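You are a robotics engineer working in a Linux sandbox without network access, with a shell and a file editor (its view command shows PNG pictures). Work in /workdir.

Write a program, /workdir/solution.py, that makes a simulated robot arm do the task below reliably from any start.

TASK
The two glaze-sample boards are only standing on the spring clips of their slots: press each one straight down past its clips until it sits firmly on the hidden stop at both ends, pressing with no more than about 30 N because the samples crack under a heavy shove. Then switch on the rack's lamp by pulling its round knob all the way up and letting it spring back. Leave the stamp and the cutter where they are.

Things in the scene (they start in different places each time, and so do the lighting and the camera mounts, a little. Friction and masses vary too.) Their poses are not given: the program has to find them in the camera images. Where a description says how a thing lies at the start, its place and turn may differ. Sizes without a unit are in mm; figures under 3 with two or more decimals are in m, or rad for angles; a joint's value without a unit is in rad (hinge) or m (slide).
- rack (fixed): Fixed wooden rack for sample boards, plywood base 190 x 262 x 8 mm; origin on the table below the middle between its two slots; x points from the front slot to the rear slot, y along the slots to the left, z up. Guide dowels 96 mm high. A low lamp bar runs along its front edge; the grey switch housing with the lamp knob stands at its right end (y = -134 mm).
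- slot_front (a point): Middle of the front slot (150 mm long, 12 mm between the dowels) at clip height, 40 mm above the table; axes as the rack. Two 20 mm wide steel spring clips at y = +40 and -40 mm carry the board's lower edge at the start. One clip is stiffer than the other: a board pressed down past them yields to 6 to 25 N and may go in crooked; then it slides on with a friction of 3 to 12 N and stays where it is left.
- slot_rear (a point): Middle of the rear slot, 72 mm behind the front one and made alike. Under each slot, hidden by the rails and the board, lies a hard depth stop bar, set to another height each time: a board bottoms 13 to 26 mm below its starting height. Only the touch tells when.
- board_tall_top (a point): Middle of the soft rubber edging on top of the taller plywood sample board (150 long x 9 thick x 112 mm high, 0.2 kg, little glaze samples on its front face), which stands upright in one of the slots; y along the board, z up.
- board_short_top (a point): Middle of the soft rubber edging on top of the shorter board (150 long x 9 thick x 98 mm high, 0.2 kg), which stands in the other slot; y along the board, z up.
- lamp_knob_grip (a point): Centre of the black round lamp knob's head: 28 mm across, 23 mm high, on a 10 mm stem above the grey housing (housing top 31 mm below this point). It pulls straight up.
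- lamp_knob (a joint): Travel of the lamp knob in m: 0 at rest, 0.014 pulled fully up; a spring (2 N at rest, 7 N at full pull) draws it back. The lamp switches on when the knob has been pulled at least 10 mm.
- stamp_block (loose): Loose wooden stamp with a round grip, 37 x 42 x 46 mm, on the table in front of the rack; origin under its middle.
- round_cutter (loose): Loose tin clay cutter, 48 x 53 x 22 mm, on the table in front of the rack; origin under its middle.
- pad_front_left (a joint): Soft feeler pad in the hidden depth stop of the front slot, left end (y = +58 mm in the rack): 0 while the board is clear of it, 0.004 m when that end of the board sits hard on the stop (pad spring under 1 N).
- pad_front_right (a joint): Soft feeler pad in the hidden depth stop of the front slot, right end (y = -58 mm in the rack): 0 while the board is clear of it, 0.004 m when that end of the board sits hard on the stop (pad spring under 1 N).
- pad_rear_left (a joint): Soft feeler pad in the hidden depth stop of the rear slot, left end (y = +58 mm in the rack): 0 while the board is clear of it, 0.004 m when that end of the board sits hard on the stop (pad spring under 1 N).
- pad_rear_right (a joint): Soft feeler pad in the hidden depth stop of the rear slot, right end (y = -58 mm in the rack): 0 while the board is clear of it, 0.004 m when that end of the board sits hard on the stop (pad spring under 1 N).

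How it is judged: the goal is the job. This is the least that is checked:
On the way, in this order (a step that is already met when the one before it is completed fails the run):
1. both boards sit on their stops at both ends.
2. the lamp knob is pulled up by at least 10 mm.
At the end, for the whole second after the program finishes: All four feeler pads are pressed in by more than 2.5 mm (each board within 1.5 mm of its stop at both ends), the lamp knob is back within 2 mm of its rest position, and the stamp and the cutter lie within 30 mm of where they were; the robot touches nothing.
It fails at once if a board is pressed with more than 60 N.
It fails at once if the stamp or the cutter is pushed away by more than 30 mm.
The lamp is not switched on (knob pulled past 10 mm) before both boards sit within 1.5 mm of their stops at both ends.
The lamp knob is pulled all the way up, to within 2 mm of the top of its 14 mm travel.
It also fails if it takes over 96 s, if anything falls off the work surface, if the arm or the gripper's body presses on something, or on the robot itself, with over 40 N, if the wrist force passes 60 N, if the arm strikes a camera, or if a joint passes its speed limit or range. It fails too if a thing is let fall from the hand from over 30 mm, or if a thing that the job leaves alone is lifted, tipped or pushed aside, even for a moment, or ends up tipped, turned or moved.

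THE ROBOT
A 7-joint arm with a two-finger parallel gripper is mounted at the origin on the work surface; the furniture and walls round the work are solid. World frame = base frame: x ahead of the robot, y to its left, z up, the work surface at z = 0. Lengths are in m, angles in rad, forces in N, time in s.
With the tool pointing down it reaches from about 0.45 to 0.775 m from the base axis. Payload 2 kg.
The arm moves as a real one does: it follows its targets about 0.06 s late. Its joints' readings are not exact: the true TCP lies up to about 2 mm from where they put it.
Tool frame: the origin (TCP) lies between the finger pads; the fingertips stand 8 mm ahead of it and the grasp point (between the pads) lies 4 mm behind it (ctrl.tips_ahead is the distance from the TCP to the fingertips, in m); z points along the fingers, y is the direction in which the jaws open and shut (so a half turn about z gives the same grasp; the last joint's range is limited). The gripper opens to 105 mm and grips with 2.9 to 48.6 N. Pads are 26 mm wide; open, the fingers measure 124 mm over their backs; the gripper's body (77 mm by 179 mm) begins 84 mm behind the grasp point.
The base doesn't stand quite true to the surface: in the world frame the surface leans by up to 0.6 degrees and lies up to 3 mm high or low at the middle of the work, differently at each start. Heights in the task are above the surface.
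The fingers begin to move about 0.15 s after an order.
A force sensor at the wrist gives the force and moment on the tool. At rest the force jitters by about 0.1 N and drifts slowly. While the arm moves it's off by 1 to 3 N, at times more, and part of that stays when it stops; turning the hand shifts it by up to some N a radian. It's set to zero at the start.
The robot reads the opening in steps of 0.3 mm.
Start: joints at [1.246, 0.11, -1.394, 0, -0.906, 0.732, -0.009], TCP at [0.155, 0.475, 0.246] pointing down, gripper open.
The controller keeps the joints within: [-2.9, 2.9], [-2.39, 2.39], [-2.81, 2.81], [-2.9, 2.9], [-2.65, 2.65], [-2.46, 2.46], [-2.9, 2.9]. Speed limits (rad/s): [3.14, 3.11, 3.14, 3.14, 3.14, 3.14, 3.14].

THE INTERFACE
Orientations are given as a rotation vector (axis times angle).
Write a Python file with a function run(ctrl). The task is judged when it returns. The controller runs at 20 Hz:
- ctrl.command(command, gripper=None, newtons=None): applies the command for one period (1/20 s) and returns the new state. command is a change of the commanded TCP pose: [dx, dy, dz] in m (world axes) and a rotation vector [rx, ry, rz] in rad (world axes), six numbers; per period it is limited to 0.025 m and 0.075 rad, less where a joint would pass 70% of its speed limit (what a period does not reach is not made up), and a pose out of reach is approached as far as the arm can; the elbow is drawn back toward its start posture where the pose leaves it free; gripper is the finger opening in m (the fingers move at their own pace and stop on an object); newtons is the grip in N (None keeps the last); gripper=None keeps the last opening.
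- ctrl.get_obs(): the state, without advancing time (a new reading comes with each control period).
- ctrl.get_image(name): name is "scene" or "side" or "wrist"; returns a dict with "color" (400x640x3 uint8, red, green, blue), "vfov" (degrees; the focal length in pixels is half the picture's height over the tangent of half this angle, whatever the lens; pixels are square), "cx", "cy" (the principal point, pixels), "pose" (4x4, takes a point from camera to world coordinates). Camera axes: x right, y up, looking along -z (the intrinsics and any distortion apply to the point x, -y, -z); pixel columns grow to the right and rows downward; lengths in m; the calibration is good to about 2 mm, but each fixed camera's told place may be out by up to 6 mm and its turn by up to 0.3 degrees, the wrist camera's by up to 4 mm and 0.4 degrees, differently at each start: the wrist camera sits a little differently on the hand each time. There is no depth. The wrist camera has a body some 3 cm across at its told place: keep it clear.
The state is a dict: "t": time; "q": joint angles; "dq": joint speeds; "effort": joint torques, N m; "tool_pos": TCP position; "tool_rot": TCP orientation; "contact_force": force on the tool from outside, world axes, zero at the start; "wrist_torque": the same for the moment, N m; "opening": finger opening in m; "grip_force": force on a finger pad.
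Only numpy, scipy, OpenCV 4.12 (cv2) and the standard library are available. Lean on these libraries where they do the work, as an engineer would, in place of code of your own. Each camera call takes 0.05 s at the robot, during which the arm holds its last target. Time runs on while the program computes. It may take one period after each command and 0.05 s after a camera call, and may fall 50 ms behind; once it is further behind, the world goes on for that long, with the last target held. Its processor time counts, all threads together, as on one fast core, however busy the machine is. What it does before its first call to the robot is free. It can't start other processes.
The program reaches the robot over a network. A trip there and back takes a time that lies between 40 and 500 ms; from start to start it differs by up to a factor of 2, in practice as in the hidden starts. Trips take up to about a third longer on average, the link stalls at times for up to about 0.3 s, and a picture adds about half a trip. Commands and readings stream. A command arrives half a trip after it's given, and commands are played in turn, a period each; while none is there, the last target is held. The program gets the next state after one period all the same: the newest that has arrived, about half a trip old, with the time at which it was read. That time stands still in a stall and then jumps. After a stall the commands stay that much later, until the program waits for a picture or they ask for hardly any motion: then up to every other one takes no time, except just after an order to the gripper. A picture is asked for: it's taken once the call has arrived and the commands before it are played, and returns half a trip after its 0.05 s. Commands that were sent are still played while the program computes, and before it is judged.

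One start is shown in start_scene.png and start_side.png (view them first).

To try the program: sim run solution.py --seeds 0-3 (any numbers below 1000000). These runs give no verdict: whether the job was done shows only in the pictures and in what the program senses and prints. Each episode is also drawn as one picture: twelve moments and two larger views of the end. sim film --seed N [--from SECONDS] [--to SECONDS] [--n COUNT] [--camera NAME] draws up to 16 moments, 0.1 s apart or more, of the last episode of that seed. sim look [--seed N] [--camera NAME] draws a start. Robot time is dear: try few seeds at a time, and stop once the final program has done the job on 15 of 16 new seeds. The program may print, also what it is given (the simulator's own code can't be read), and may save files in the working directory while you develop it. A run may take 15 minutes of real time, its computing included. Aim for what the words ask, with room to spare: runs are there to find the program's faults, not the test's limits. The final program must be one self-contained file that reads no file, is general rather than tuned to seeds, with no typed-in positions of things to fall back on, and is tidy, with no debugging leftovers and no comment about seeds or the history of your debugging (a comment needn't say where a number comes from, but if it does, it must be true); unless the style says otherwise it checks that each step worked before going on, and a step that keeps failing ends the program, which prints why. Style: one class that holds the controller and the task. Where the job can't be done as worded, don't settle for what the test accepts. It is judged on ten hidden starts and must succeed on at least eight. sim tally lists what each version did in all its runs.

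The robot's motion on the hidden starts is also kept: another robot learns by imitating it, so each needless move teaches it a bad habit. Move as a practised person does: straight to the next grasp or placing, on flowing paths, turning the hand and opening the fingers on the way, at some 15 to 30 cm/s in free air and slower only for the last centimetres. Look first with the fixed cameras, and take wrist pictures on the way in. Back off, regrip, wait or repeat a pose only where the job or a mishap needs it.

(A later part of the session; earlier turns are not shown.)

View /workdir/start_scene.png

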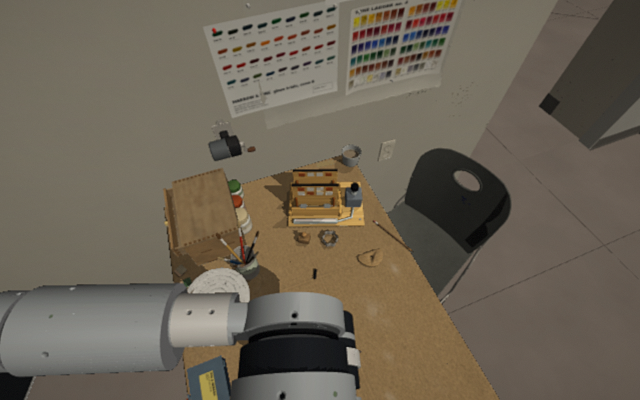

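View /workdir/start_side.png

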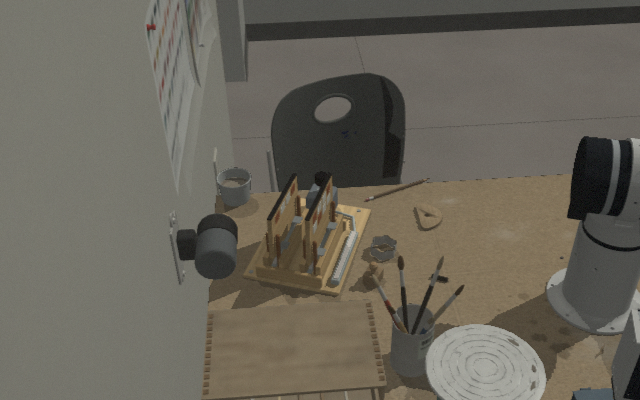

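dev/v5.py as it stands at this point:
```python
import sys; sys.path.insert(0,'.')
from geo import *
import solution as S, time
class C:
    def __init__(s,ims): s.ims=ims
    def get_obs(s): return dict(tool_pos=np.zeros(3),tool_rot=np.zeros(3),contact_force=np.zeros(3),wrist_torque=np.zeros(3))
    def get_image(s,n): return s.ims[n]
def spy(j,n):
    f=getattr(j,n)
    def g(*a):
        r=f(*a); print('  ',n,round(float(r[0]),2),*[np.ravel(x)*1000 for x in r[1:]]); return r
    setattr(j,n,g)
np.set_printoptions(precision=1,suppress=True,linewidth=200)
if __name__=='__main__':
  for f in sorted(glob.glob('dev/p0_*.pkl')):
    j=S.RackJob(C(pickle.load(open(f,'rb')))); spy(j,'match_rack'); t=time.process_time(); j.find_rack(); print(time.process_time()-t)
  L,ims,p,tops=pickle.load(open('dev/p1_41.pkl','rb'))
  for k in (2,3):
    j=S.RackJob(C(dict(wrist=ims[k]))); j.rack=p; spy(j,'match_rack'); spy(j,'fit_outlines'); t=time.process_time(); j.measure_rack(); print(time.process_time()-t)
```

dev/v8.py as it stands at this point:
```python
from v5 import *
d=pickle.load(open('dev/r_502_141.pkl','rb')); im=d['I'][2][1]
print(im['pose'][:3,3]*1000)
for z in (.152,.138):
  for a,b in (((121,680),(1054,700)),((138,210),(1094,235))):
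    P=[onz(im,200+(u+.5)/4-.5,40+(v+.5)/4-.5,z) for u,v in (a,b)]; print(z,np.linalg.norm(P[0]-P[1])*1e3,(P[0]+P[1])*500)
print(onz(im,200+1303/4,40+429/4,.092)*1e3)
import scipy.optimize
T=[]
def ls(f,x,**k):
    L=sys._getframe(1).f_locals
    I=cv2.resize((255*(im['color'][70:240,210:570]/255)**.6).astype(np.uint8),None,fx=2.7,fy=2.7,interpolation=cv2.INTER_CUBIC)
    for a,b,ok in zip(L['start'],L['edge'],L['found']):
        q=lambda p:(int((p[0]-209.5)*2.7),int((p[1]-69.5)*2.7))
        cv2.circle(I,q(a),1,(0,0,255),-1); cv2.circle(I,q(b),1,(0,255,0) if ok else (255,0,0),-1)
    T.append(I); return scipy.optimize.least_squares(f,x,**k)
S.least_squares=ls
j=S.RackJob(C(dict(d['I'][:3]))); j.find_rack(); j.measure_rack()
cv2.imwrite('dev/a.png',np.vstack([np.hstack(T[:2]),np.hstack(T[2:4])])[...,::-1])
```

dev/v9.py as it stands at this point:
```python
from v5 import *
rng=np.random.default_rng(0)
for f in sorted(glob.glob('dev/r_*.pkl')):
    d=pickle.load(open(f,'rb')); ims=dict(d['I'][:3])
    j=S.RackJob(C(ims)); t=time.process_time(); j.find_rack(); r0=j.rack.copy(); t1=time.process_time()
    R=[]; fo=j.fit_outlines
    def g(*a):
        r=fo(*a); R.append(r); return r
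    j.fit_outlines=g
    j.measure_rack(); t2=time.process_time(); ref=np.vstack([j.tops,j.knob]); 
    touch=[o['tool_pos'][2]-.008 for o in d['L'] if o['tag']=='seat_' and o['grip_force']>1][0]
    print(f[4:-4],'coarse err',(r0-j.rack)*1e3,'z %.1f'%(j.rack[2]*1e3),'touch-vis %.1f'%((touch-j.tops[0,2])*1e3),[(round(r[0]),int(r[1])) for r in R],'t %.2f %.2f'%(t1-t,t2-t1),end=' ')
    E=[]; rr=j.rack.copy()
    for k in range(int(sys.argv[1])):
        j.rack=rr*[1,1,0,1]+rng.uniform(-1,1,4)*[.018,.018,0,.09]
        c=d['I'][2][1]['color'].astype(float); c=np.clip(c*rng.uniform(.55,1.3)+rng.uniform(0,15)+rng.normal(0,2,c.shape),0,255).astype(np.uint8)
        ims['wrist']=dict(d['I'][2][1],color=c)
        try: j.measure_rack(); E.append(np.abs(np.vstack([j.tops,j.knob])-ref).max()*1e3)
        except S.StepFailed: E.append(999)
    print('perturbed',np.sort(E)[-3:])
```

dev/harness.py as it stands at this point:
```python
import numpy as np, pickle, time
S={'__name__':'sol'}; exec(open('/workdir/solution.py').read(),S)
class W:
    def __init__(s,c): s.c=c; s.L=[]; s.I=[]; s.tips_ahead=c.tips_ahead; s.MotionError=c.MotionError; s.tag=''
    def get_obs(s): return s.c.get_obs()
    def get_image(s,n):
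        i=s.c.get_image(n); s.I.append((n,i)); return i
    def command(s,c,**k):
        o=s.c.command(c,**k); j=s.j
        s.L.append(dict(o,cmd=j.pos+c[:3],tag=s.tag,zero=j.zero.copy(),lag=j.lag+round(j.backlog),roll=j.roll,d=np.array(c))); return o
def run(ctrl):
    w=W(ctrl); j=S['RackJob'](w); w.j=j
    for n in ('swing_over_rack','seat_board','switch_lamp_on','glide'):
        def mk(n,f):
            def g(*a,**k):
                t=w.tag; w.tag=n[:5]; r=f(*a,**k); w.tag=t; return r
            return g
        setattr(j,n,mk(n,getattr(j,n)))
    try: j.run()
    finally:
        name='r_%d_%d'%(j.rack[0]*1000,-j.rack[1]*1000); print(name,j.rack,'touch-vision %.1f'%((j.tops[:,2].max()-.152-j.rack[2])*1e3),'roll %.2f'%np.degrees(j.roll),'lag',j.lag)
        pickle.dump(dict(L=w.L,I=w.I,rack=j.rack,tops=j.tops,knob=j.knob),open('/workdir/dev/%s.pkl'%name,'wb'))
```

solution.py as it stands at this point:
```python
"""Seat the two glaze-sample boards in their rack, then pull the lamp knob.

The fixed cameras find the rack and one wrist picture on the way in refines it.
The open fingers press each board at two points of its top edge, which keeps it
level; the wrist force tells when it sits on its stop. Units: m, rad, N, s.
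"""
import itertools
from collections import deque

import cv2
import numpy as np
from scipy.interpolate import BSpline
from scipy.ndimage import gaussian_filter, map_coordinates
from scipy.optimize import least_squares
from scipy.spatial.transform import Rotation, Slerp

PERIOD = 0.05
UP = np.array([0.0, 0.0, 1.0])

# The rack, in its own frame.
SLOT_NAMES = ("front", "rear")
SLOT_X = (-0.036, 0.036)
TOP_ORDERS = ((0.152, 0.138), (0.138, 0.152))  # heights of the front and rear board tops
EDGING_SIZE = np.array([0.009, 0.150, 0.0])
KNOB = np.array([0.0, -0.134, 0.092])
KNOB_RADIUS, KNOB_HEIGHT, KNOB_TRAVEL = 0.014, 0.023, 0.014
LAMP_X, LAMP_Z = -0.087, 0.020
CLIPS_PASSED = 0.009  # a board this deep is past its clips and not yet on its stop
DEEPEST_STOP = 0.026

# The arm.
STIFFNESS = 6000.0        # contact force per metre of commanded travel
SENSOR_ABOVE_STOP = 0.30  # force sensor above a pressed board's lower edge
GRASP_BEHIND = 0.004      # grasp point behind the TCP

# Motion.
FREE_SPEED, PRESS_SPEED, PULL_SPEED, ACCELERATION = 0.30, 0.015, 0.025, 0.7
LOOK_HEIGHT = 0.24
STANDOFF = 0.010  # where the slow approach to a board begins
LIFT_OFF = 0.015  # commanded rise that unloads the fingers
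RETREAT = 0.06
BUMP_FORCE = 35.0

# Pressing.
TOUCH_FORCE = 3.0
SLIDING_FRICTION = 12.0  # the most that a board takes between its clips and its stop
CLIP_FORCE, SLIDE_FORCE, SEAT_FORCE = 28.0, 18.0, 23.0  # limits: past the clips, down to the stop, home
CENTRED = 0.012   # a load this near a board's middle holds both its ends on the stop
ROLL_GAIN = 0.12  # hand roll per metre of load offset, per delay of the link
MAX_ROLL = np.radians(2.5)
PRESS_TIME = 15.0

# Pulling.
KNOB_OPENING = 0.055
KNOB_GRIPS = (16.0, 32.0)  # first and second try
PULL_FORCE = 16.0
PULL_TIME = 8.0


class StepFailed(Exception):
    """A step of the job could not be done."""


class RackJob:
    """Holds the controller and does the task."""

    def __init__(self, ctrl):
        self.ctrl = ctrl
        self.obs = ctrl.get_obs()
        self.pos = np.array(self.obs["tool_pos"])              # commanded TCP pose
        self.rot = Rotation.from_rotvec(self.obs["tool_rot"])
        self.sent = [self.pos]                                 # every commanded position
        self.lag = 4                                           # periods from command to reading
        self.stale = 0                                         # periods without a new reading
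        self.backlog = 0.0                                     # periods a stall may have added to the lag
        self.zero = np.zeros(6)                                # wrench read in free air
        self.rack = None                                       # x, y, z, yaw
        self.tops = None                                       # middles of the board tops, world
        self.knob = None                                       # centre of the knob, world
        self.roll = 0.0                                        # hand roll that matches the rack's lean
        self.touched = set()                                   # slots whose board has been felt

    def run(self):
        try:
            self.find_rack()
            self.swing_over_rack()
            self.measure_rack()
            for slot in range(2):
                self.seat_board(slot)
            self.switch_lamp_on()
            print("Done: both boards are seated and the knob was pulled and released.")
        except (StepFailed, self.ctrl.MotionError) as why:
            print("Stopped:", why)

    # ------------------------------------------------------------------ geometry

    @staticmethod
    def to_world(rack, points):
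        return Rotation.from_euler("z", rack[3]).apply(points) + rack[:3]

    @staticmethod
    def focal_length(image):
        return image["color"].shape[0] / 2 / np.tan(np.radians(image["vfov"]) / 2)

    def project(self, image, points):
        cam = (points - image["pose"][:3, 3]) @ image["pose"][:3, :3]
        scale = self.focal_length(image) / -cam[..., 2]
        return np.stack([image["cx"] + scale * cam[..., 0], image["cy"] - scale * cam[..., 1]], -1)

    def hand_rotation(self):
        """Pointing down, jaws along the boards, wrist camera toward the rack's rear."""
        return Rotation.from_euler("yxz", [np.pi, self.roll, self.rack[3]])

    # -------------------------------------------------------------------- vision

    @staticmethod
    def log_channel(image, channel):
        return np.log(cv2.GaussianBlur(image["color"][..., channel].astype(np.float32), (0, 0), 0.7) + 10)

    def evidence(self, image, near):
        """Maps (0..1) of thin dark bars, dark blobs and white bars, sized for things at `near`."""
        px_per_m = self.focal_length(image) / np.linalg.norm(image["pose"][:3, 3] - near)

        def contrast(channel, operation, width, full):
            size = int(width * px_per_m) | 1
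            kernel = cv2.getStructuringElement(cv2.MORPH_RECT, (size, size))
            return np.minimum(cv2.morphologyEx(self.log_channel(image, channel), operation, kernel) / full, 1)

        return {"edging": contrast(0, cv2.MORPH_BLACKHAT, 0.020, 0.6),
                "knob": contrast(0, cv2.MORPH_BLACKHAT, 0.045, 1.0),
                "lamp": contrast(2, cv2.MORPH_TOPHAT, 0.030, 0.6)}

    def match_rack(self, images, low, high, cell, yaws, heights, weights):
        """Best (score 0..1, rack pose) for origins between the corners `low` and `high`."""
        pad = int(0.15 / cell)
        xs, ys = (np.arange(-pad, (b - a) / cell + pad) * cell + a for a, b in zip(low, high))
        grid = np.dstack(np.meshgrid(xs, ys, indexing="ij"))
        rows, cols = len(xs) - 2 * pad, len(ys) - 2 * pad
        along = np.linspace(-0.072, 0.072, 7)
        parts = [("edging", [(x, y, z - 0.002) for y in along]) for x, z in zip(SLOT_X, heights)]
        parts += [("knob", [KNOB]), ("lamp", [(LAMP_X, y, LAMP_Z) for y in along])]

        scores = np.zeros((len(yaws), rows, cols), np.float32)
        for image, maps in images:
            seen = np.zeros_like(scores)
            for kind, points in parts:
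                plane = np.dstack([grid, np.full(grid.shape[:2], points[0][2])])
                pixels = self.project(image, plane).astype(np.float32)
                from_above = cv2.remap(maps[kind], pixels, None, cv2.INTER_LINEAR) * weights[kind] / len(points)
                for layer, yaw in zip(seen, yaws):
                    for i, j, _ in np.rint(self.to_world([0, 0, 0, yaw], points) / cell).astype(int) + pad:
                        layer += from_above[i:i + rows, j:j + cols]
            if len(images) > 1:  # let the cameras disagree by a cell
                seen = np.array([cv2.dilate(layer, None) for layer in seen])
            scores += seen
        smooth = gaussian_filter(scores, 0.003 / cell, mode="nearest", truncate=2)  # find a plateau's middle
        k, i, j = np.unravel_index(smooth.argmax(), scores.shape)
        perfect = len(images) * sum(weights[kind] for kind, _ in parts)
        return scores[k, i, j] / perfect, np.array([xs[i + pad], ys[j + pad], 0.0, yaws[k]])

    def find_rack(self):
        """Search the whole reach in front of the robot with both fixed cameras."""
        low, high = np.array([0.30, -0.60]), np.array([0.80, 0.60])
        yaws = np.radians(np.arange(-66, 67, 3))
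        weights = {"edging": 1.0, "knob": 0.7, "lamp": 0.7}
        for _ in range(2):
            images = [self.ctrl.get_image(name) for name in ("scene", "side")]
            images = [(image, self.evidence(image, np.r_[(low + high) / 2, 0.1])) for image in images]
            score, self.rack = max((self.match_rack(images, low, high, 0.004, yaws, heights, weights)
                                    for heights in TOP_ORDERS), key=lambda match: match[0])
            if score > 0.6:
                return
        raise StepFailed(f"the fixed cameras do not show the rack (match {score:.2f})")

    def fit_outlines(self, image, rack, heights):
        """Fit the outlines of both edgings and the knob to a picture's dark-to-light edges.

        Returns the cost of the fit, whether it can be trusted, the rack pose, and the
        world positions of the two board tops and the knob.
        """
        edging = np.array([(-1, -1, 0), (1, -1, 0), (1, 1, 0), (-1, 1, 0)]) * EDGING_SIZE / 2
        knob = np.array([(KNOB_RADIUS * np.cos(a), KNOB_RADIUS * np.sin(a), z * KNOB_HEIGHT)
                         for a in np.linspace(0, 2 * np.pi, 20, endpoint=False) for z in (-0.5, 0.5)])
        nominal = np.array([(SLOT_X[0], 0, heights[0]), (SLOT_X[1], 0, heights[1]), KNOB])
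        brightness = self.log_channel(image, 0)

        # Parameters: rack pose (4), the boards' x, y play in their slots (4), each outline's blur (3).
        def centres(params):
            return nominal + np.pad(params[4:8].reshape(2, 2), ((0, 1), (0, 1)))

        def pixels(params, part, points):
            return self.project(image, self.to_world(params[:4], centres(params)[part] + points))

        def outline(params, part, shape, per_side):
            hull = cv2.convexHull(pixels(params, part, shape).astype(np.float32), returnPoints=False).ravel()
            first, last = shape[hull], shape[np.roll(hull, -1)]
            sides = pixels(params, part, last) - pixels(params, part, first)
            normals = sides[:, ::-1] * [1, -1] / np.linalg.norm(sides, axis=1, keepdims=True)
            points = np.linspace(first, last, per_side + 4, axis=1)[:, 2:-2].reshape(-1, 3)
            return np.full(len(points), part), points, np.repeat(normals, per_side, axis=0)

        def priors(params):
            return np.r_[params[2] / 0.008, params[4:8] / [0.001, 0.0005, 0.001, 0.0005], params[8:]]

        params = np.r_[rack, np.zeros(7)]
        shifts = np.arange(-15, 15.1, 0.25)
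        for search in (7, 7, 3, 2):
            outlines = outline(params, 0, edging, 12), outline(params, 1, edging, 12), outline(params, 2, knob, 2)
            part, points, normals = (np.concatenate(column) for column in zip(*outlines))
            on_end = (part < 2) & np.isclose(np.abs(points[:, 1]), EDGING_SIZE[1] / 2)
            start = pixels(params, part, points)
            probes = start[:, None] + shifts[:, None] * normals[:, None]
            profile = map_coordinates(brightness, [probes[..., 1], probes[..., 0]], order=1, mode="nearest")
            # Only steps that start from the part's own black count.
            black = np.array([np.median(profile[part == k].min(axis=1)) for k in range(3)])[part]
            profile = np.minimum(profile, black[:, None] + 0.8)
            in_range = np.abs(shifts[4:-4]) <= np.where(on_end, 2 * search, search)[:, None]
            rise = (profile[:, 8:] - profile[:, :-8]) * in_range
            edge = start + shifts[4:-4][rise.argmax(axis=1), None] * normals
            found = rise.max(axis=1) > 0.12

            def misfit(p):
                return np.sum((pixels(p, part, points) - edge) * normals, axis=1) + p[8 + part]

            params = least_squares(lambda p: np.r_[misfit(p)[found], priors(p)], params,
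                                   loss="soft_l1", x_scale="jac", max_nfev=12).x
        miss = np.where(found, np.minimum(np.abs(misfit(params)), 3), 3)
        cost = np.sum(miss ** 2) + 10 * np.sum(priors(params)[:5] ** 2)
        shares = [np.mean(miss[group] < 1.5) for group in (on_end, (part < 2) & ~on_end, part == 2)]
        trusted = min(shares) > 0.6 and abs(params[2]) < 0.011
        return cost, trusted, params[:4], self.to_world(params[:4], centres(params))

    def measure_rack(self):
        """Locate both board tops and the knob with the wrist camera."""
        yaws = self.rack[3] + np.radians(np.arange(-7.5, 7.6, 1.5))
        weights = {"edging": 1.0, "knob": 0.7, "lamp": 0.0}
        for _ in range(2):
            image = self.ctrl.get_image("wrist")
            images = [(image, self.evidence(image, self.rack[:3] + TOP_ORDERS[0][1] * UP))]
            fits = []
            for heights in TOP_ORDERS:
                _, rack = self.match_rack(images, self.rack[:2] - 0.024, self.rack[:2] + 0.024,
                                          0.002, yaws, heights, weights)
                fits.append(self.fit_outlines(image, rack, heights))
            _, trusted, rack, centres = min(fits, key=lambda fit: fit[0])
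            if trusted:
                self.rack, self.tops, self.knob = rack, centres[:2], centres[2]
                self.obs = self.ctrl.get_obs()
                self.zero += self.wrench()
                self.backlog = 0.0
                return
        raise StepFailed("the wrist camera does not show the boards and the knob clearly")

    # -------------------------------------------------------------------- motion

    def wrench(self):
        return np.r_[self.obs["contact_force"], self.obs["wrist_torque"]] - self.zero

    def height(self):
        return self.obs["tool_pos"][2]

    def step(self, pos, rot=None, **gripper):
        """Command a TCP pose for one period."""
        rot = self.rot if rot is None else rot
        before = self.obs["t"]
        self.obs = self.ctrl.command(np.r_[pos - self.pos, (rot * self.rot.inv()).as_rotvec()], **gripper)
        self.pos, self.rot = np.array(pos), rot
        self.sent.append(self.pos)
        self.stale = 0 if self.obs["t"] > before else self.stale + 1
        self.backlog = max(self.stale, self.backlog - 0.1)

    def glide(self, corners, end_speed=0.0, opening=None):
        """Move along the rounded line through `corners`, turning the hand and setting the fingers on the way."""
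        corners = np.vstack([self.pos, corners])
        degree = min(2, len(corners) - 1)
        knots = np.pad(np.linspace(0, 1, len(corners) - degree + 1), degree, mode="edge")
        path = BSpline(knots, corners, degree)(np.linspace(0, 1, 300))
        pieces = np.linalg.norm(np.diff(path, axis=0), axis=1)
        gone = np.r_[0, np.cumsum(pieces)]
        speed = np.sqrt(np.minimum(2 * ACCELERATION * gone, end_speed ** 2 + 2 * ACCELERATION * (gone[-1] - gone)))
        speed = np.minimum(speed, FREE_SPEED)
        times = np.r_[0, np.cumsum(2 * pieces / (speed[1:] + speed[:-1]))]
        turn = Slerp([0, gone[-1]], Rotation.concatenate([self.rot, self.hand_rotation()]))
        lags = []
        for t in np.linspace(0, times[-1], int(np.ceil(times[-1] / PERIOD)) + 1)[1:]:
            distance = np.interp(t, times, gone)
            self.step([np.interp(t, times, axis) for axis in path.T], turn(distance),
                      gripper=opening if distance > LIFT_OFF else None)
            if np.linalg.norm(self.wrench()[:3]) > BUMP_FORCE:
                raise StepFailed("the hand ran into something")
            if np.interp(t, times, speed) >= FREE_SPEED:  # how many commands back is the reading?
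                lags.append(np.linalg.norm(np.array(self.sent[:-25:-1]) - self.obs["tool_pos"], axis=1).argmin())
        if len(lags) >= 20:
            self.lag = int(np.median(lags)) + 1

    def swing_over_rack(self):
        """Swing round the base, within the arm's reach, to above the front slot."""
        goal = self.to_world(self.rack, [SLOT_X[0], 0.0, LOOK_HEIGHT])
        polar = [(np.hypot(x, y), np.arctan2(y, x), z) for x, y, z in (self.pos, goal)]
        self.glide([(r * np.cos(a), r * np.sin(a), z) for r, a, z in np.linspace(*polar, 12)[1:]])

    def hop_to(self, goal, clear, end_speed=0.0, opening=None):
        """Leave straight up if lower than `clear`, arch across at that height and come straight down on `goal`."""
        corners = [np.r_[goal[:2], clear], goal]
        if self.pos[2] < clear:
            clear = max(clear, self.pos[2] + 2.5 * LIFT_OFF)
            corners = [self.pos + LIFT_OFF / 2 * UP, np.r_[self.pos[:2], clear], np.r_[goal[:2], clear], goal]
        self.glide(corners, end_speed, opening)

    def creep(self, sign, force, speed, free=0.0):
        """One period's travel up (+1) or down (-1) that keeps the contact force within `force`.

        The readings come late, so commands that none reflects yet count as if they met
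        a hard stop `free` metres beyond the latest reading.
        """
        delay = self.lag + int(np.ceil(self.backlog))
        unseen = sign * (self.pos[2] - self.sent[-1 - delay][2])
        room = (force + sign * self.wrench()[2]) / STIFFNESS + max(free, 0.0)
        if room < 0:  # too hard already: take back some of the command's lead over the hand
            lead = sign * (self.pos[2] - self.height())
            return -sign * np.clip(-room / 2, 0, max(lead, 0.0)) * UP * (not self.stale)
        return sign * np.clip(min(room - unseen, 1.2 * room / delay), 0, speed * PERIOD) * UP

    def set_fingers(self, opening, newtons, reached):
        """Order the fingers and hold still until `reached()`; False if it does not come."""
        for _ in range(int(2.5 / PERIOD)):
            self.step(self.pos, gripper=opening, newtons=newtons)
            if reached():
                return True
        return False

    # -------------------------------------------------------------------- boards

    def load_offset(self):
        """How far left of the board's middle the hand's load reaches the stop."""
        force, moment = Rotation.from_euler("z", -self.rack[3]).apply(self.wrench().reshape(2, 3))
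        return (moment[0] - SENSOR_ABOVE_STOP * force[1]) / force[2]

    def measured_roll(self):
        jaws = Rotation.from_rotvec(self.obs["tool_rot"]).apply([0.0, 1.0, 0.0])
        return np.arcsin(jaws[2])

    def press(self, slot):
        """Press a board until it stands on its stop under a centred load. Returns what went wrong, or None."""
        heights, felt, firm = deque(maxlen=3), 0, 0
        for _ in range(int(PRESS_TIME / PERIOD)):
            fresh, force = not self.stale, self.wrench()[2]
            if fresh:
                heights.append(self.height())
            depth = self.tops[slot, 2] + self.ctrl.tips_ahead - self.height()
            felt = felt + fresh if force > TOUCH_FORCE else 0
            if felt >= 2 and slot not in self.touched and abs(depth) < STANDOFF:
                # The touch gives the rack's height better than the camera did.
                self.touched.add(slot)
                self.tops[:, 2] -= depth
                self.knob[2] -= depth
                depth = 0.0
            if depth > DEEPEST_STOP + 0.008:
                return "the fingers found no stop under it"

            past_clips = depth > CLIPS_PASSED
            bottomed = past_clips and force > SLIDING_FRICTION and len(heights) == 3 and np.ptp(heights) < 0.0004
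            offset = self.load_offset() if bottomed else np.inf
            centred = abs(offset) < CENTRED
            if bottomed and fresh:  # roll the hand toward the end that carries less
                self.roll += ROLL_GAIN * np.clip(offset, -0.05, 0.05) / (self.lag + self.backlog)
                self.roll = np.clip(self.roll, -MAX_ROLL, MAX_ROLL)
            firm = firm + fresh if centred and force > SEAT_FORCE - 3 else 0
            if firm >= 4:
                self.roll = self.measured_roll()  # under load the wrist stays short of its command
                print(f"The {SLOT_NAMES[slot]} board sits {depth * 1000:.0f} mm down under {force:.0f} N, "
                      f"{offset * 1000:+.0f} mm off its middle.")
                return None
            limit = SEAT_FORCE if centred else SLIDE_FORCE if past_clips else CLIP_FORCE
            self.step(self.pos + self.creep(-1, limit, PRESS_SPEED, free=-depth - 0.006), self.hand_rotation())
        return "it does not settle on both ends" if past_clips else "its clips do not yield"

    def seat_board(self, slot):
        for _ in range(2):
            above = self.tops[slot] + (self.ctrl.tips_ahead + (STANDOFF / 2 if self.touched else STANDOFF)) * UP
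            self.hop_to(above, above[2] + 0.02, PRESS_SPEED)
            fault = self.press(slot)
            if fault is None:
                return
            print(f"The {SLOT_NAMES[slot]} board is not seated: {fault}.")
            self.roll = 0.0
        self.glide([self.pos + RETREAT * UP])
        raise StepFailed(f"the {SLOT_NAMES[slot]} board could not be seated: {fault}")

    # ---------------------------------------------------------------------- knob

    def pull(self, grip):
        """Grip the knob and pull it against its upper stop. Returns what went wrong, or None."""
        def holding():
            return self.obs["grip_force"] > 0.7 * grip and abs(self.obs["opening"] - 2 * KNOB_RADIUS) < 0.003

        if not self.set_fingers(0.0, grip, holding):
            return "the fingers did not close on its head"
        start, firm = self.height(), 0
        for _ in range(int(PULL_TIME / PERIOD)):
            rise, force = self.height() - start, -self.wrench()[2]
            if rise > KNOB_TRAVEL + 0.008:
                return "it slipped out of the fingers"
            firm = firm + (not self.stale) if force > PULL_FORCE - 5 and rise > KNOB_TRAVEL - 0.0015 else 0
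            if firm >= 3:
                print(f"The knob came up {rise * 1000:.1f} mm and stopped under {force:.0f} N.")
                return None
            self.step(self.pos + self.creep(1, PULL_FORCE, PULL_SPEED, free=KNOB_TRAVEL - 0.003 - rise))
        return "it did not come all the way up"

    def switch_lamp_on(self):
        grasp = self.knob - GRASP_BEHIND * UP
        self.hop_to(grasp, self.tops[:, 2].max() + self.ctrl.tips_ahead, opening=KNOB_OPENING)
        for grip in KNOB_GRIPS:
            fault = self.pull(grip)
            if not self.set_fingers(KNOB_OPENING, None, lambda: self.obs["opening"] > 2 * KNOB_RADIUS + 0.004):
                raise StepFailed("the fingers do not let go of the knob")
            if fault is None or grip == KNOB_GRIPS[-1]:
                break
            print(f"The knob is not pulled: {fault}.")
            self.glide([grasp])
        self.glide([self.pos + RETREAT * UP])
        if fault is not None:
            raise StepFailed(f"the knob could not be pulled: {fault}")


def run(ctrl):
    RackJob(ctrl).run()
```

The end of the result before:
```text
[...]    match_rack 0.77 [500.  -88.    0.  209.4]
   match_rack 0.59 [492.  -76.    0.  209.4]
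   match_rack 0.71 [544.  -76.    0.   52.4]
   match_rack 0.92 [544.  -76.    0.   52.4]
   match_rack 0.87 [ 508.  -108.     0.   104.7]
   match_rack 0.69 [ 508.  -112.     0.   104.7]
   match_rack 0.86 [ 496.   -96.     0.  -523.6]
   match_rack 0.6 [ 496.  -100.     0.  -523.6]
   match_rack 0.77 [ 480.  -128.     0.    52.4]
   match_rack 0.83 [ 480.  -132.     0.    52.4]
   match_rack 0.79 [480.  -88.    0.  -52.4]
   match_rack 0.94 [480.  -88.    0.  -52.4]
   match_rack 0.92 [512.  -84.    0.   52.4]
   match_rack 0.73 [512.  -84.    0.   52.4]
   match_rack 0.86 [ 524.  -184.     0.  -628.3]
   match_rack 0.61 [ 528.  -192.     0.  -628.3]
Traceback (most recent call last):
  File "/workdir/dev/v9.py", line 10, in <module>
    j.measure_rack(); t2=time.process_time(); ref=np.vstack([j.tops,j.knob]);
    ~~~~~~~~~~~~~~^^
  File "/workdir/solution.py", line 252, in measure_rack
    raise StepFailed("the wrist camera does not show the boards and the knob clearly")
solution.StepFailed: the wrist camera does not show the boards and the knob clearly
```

```bash
cd /workdir; cat > dev/v8.py <<'E'
from v5 import *
d=pickle.load(open('dev/%s.pkl'%sys.argv[1],'rb')); im=d['I'][2][1]
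import scipy.optimize
T=[]
def ls(f,x,**k):
    L=sys._getframe(1).f_locals
    I=cv2.resize((255*(im['color'][70:240,210:570]/255)**.6).astype(np.uint8),None,fx=2.7,fy=2.7,interpolation=cv2.INTER_CUBIC)
    for a,b,ok in zip(L['start'],L['edge'],L['found']):
        q=lambda p:(int((p[0]-209.5)*2.7),int((p[1]-69.5)*2.7))
        cv2.circle(I,q(a),1,(0,0,255),-1); cv2.circle(I,q(b),2,(0,255,0) if ok else (255,0,0),-1)
    T.append(I); r=scipy.optimize.least_squares(f,x,**k); print('     ',r.x[:8]*1000,r.x[8:],r.cost,r.nfev); return r
S.least_squares=ls
j=S.RackJob(C(dict(d['I'][:3]))); j.find_rack(); spy(j,'fit_outlines'); spy(j,'match_rack')
try: j.measure_rack()
except Exception as e: print(e)
cv2.imwrite('dev/a.png',np.vstack([np.hstack([T[0],T[3]]),np.hstack([T[4],T[7]])])[...,::-1])
E
python3 dev/v8.py r_482_128
```

View /workdir/dev/a.png

```text
   match_rack 0.99 [ 484.  -130.     0.    26.2]
      [ 482.6 -130.8   -0.8   29.4    2.5    0.5   -0.5    1.1] [-2.9  1.1 -3.1] 209.82062250755118 10
      [ 482.6 -129.6    1.8   31.     3.1   -0.2   -0.5    1.2] [-3.3  2.1 -3.3] 232.584433883188 7
      [ 481.8 -134.3   -8.1   28.1    1.3    3.6    0.1   -0. ] [-1.3  0.1 -2.1] 15.80539925610558 12
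      [ 481.5 -135.3  -10.4   29.     1.     5.2    0.4    0.2] [-1.3  0.2 -1.7] 18.22279389649643 7
   fit_outlines 1247.16 [1000] [ 481.5 -135.3  -10.4   29. ] [ 446.3 -131.1  141.6  517.9 -134.1  127.6  485.4 -269.2   81.6]
   match_rack 1.0 [ 482.  -130.     0.    26.2]
      [ 482.6 -129.1    3.2   31.5   -0.4   -0.8   -0.2    2.8] [-1.3 -0.5 -3.3] 29.351342096739753 11
      [ 482.5 -129.1    3.1   32.6   -0.3   -0.7   -0.1    2.8] [-1.3 -0.5 -3.4] 29.861703453816144 4
      [ 482.5 -129.1    3.1   32.4   -0.3   -0.7   -0.1    2.8] [-1.2 -0.5 -2.8] 19.541937693885885 5
      [ 482.5 -129.1    3.2   32.5   -0.3   -0.8   -0.1    2.8] [-1.3 -0.5 -1.9] 11.624156626162865 6
   fit_outlines 522.43 [0] [ 482.5 -129.1    3.2   32.5] [ 446.2 -131.   141.2  518.3 -125.1  155.2  486.8 -263.    95.2]
   match_rack 0.99 [ 484.  -130.     0.    26.2]
      [ 482.6 -130.8   -0.8   29.4    2.5    0.5   -0.5    1.1] [-2.9  1.1 -3.1] 209.82062250755118 10
      [ 482.6 -129.6    1.8   31.     3.1   -0.2   -0.5    1.2] [-3.3  2.1 -3.3] 232.584433883188 7
      [ 481.8 -134.3   -8.1   28.1    1.3    3.6    0.1   -0. ] [-1.3  0.1 -2.1] 15.80539925610558 12
      [ 481.5 -135.3  -10.4   29.     1.     5.2    0.4    0.2] [-1.3  0.2 -1.7] 18.22279389649643 7
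   fit_outlines 1247.16 [1000] [ 481.5 -135.3  -10.4   29. ] [ 446.3 -131.1  141.6  517.9 -134.1  127.6  485.4 -269.2   81.6]
   match_rack 1.0 [ 482.  -130.     0.    26.2]
      [ 482.6 -129.1    3.2   31.5   -0.4   -0.8   -0.2    2.8] [-1.3 -0.5 -3.3] 29.351342096739753 11
      [ 482.5 -129.1    3.1   32.6   -0.3   -0.7   -0.1    2.8] [-1.3 -0.5 -3.4] 29.861703453816144 4
      [ 482.5 -129.1    3.1   32.4   -0.3   -0.7   -0.1    2.8] [-1.2 -0.5 -2.8] 19.541937693885885 5
      [ 482.5 -129.1    3.2   32.5   -0.3   -0.8   -0.1    2.8] [-1.3 -0.5 -1.9] 11.624156626162865 6
   fit_outlines 522.43 [0] [ 482.5 -129.1    3.2   32.5] [ 446.2 -131.   141.2  518.3 -125.1  155.2  486.8 -263.    95.2]
the wrist camera does not show the boards and the knob clearly
```

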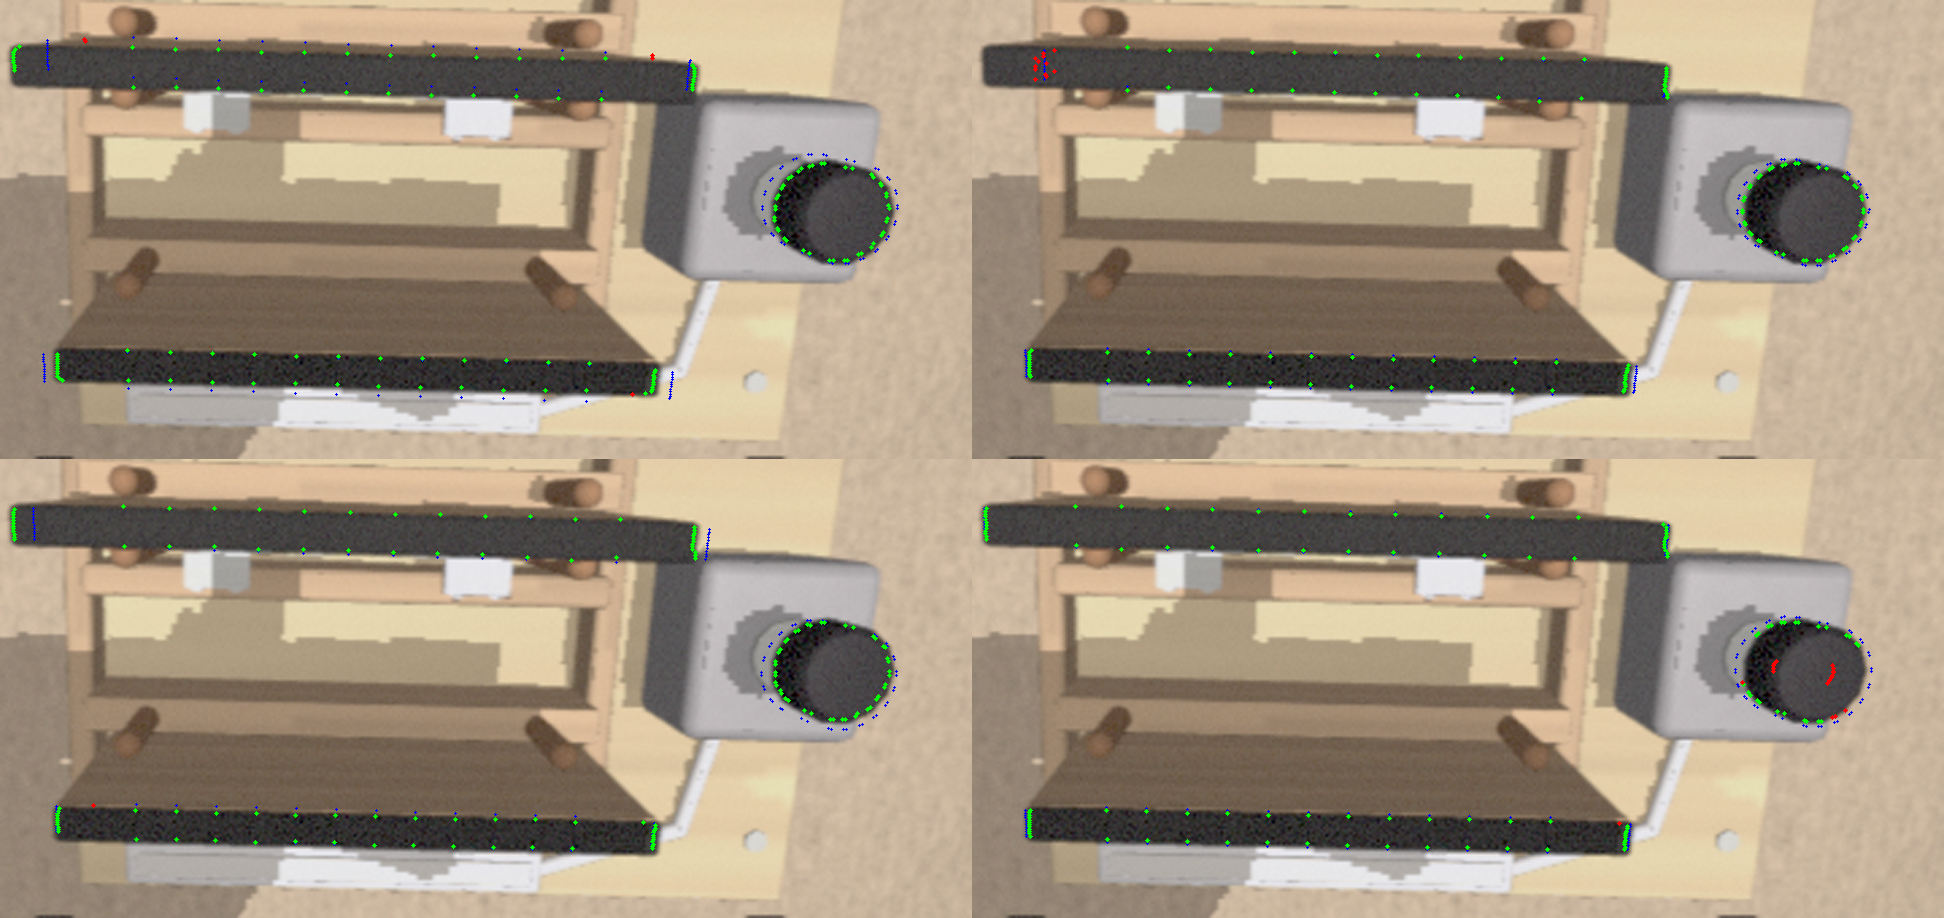

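```bash
cd /workdir; python3 - <<'E'
s=open('solution.py').read()
s=s.replace("            start = pixels(params, part, points)\n","            start = pixels(params, part, points) + params[8 + part, None] * normals\n")
s=s.replace("params[4:8] / [0.001, 0.0005, 0.001, 0.0005]","params[4:8] / 0.002")
s=s.replace("KNOB_RADIUS, KNOB_HEIGHT, KNOB_TRAVEL = 0.014, 0.023, 0.014","KNOB_RADIUS, KNOB_TRAVEL = 0.014, 0.014\nKNOB_SIDE = 0.015     # height of the head between its rounded rims").replace("KNOB_HEIGHT","KNOB_SIDE")
s=s.replace('''            score, self.rack = max((self.match_rack(images, low, high, 0.004, yaws, heights, weights)
                                    for heights in TOP_ORDERS), key=lambda match: match[0])
            if score > 0.6:
                return
        raise StepFailed(f"the fixed cameras do not show the rack (match {score:.2f})")
''','''            scores, racks = zip(*(self.match_rack(images, low, high, 0.004, yaws, heights, weights)
                                  for heights in TOP_ORDERS))
            if max(scores) > 0.55:
                self.rack, self.order_scores = racks[np.argmax(scores)], np.array(scores)
                return
        raise StepFailed(f"the fixed cameras do not show the rack (match {max(scores):.2f})")
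''')
s=s.replace('''            _, trusted, rack, centres = min(fits, key=lambda fit: fit[0])
''','''            costs = np.array([fit[0] for fit in fits]) - 1000 * self.order_scores
            _, trusted, rack, centres = fits[costs.argmin()]
''')
s=s.replace('''        self.tops = None ''','''        self.order_scores = None                               # fixed cameras' match per TOP_ORDERS
        self.tops = None ''')
open('solution.py','w').write(s)
E
python3 dev/v9.py 16
```

```text
r_482_128 coarse err [-2.7 -2.6 -3.1 21. ] z 3.1 touch-vis 0.4 [(638, 0), (49, 1)] t 0.14 0.09 perturbed [0.4 0.5 0.5]
r_502_141 coarse err [-3.9  7.3 -3.4 19.6] z 3.4 touch-vis -11.1 [(34, 1), (249, 0)] t 0.13 0.08 perturbed [0.1 0.1 0.2]
r_512_167 coarse err [  3.6   3.9  -4.4 -19. ] z 4.4 touch-vis 0.3 [(598, 1), (43, 1)] t 0.12 0.08 perturbed [0.2 0.2 0.5]
r_524_78 coarse err [-0.9 -0.4 -2.7 13.2] z 2.7 touch-vis 2.3 [(21, 1), (358, 0)] t 0.13 0.08 perturbed [0.2 0.2 0.3]
r_542_195 coarse err [1.9 4.6 0.6 7.1] z -0.6 touch-vis 5.9 [(36, 1), (487, 0)] t 0.12 0.09 perturbed [0.4 0.4 0.4]
r_551_128 coarse err [ -2.8   1.4   3.3 -20.3] z -3.3 touch-vis 5.6 [(553, 1), (38, 1)] t 0.13 0.08 perturbed [0.1 0.1 0.2]
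r_569_121 coarse err [ 3.   4.2 -4.2 -3.8] z 4.2 touch-vis 0.7 [(558, 1), (39, 1)] t 0.13 0.09 perturbed [0.3 0.3 0.3]
```

```bash
cd /workdir; sed -i 's/^STANDOFF = 0.010/STANDOFF = 0.012/' solution.py; python3 - <<'E'
h=open('dev/harness.py').read()
h=h.replace("        pickle.dump","""        for sl,t in enumerate(j.tops):
            Q=[o for o in w.L if o['tag']=='seat_' and np.linalg.norm(o['tool_pos'][:2]-t[:2])<.015]
            F=np.array([o['grip_force']*2 for o in Q]); D=np.array([t[2]+.008-o['tool_pos'][2] for o in Q])
            if len(Q): print('  board',sl,'clip %.0f slide %.1f stop %.0f  time %.1f'%(F[D<.007].max(),np.median(F[(D>.008)&(D<.012)]),F[D>.009].max(),len(Q)/20))
        Q=[o for o in w.L if o['tag']=='switc']
        print('  knob time %.1f'%(len(Q)/20),'lat %.0f'%max(np.linalg.norm((o['contact_force']-o['zero'][:3])[:2]) for o in Q))
        pickle.dump""")
open('dev/harness.py','w').write(h)
E
sim run dev/harness.py --seeds 16-21 | grep -v -e drawn -e printed
```

```text
seed 16: ran (19.98 s, 0.11 s of it while the program computed)
  peaks (forces smoothed over 0.04 s; joint_speed as a share of its limit): {'wrist_N': 26.53, 'joint_speed': 0.3}
    The front board sits 16 mm down under 21 N, +5 mm off its middle.
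    The rear board sits 22 mm down under 21 N, +6 mm off its middle.
    The knob came up 14.2 mm and stopped under 14 N.
    Done: both boards are seated and the knob was pulled and released.
    r_569_124 [ 0.56934045 -0.12466114  0.00310153  0.15824965] touch-vision 1.4 roll -0.39 lag 5
      board 0 clip 15 slide 2.2 stop 25  time 4.3
      board 1 clip 15 slide 1.8 stop 21  time 4.2
      knob time 3.0 lat 7
seed 17: ran (17.52 s, 0.11 s of it while the program computed)
  peaks (forces smoothed over 0.04 s; joint_speed as a share of its limit): {'wrist_N': 26.16, 'joint_speed': 0.24}
    The front board sits 20 mm down under 26 N, -11 mm off its middle.
    The rear board sits 22 mm down under 20 N, -0 mm off its middle.
    The knob came up 14.3 mm and stopped under 18 N.
    Done: both boards are seated and the knob was pulled and released.
    r_503_135 [ 0.50394832 -0.13531448  0.00348012 -0.01970254] touch-vision 0.4 roll 0.40 lag 4
      board 0 clip 12 slide 1.9 stop 26  time 4.0
      board 1 clip 15 slide 2.2 stop 20  time 3.5
      knob time 2.0 lat 5
seed 18: ran (19.92 s, 0.17 s of it while the program computed)
  peaks (forces smoothed over 0.04 s; joint_speed as a share of its limit): {'wrist_N': 23.58, 'joint_speed': 0.25}
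    The front board sits 18 mm down under 22 N, +10 mm off its middle.
    The rear board sits 21 mm down under 21 N, -8 mm off its middle.
    The knob came up 14.3 mm and stopped under 15 N.
    Done: both boards are seated and the knob was pulled and released.
    r_484_159 [ 0.48405286 -0.15945218  0.003656   -0.56008501] touch-vision 1.1 roll 0.36 lag 5
      board 0 clip 20 slide 2.0 stop 23  time 5.3
      board 1 clip 16 slide 2.1 stop 22  time 3.8
      knob time 2.5 lat 7
seed 19: ran (19.25 s, 0.12 s of it while the program computed)
  peaks (forces smoothed over 0.04 s; joint_speed as a share of its limit): {'wrist_N': 24.57, 'joint_speed': 0.26}
    The front board sits 17 mm down under 22 N, +3 mm off its middle.
    The rear board sits 15 mm down under 23 N, +6 mm off its middle.
    The knob came up 14.2 mm and stopped under 12 N.
    Done: both boards are seated and the knob was pulled and released.
    r_547_89 [ 0.54762632 -0.0897153   0.00110642  0.01058439] touch-vision 2.3 roll 0.17 lag 5
      board 0 clip 11 slide 1.2 stop 23  time 4.5
      board 1 clip 15 slide 1.6 stop 23  time 3.8
      knob time 2.5 lat 14
seed 20: ran (35.5 s, 0.17 s of it while the program computed)
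  peaks (forces smoothed over 0.04 s; joint_speed as a share of its limit): {'wrist_N': 23.37, 'joint_speed': 0.29}
    The front board is not seated: it does not settle on both ends.
    The front board sits 23 mm down under 23 N, -9 mm off its middle.
    The rear board sits 18 mm down under 23 N, +12 mm off its middle.
    The knob came up 14.2 mm and stopped under 16 N.
    Done: both boards are seated and the knob was pulled and released.
    r_519_176 [ 0.51986753 -0.17628165  0.00333285 -0.15899901] touch-vision 0.5 roll -0.50 lag 4
      board 0 clip 17 slide 1.8 stop 23  time 20.4
      board 1 clip 16 slide 1.9 stop 23  time 3.9
      knob time 1.9 lat 7
seed 21: ran (23.81 s, 0.15 s of it while the program computed)
  peaks (forces smoothed over 0.04 s; joint_speed as a share of its limit): {'wrist_N': 21.8, 'joint_speed': 0.31}
    The front board sits 20 mm down under 22 N, +5 mm off its middle.
    The rear board sits 22 mm down under 21 N, +2 mm off its middle.
    The knob came up 14.2 mm and stopped under 14 N.
    Done: both boards are seated and the knob was pulled and released.
    r_551_138 [ 0.55129637 -0.13813749  0.00276473 -0.02434614] touch-vision 0.0 roll -0.38 lag 7
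      board 0 clip 14 slide 1.0 stop 22  time 6.3
      board 1 clip 14 slide 1.5 stop 20  time 5.3
      knob time 3.6 lat 12
6 run
```

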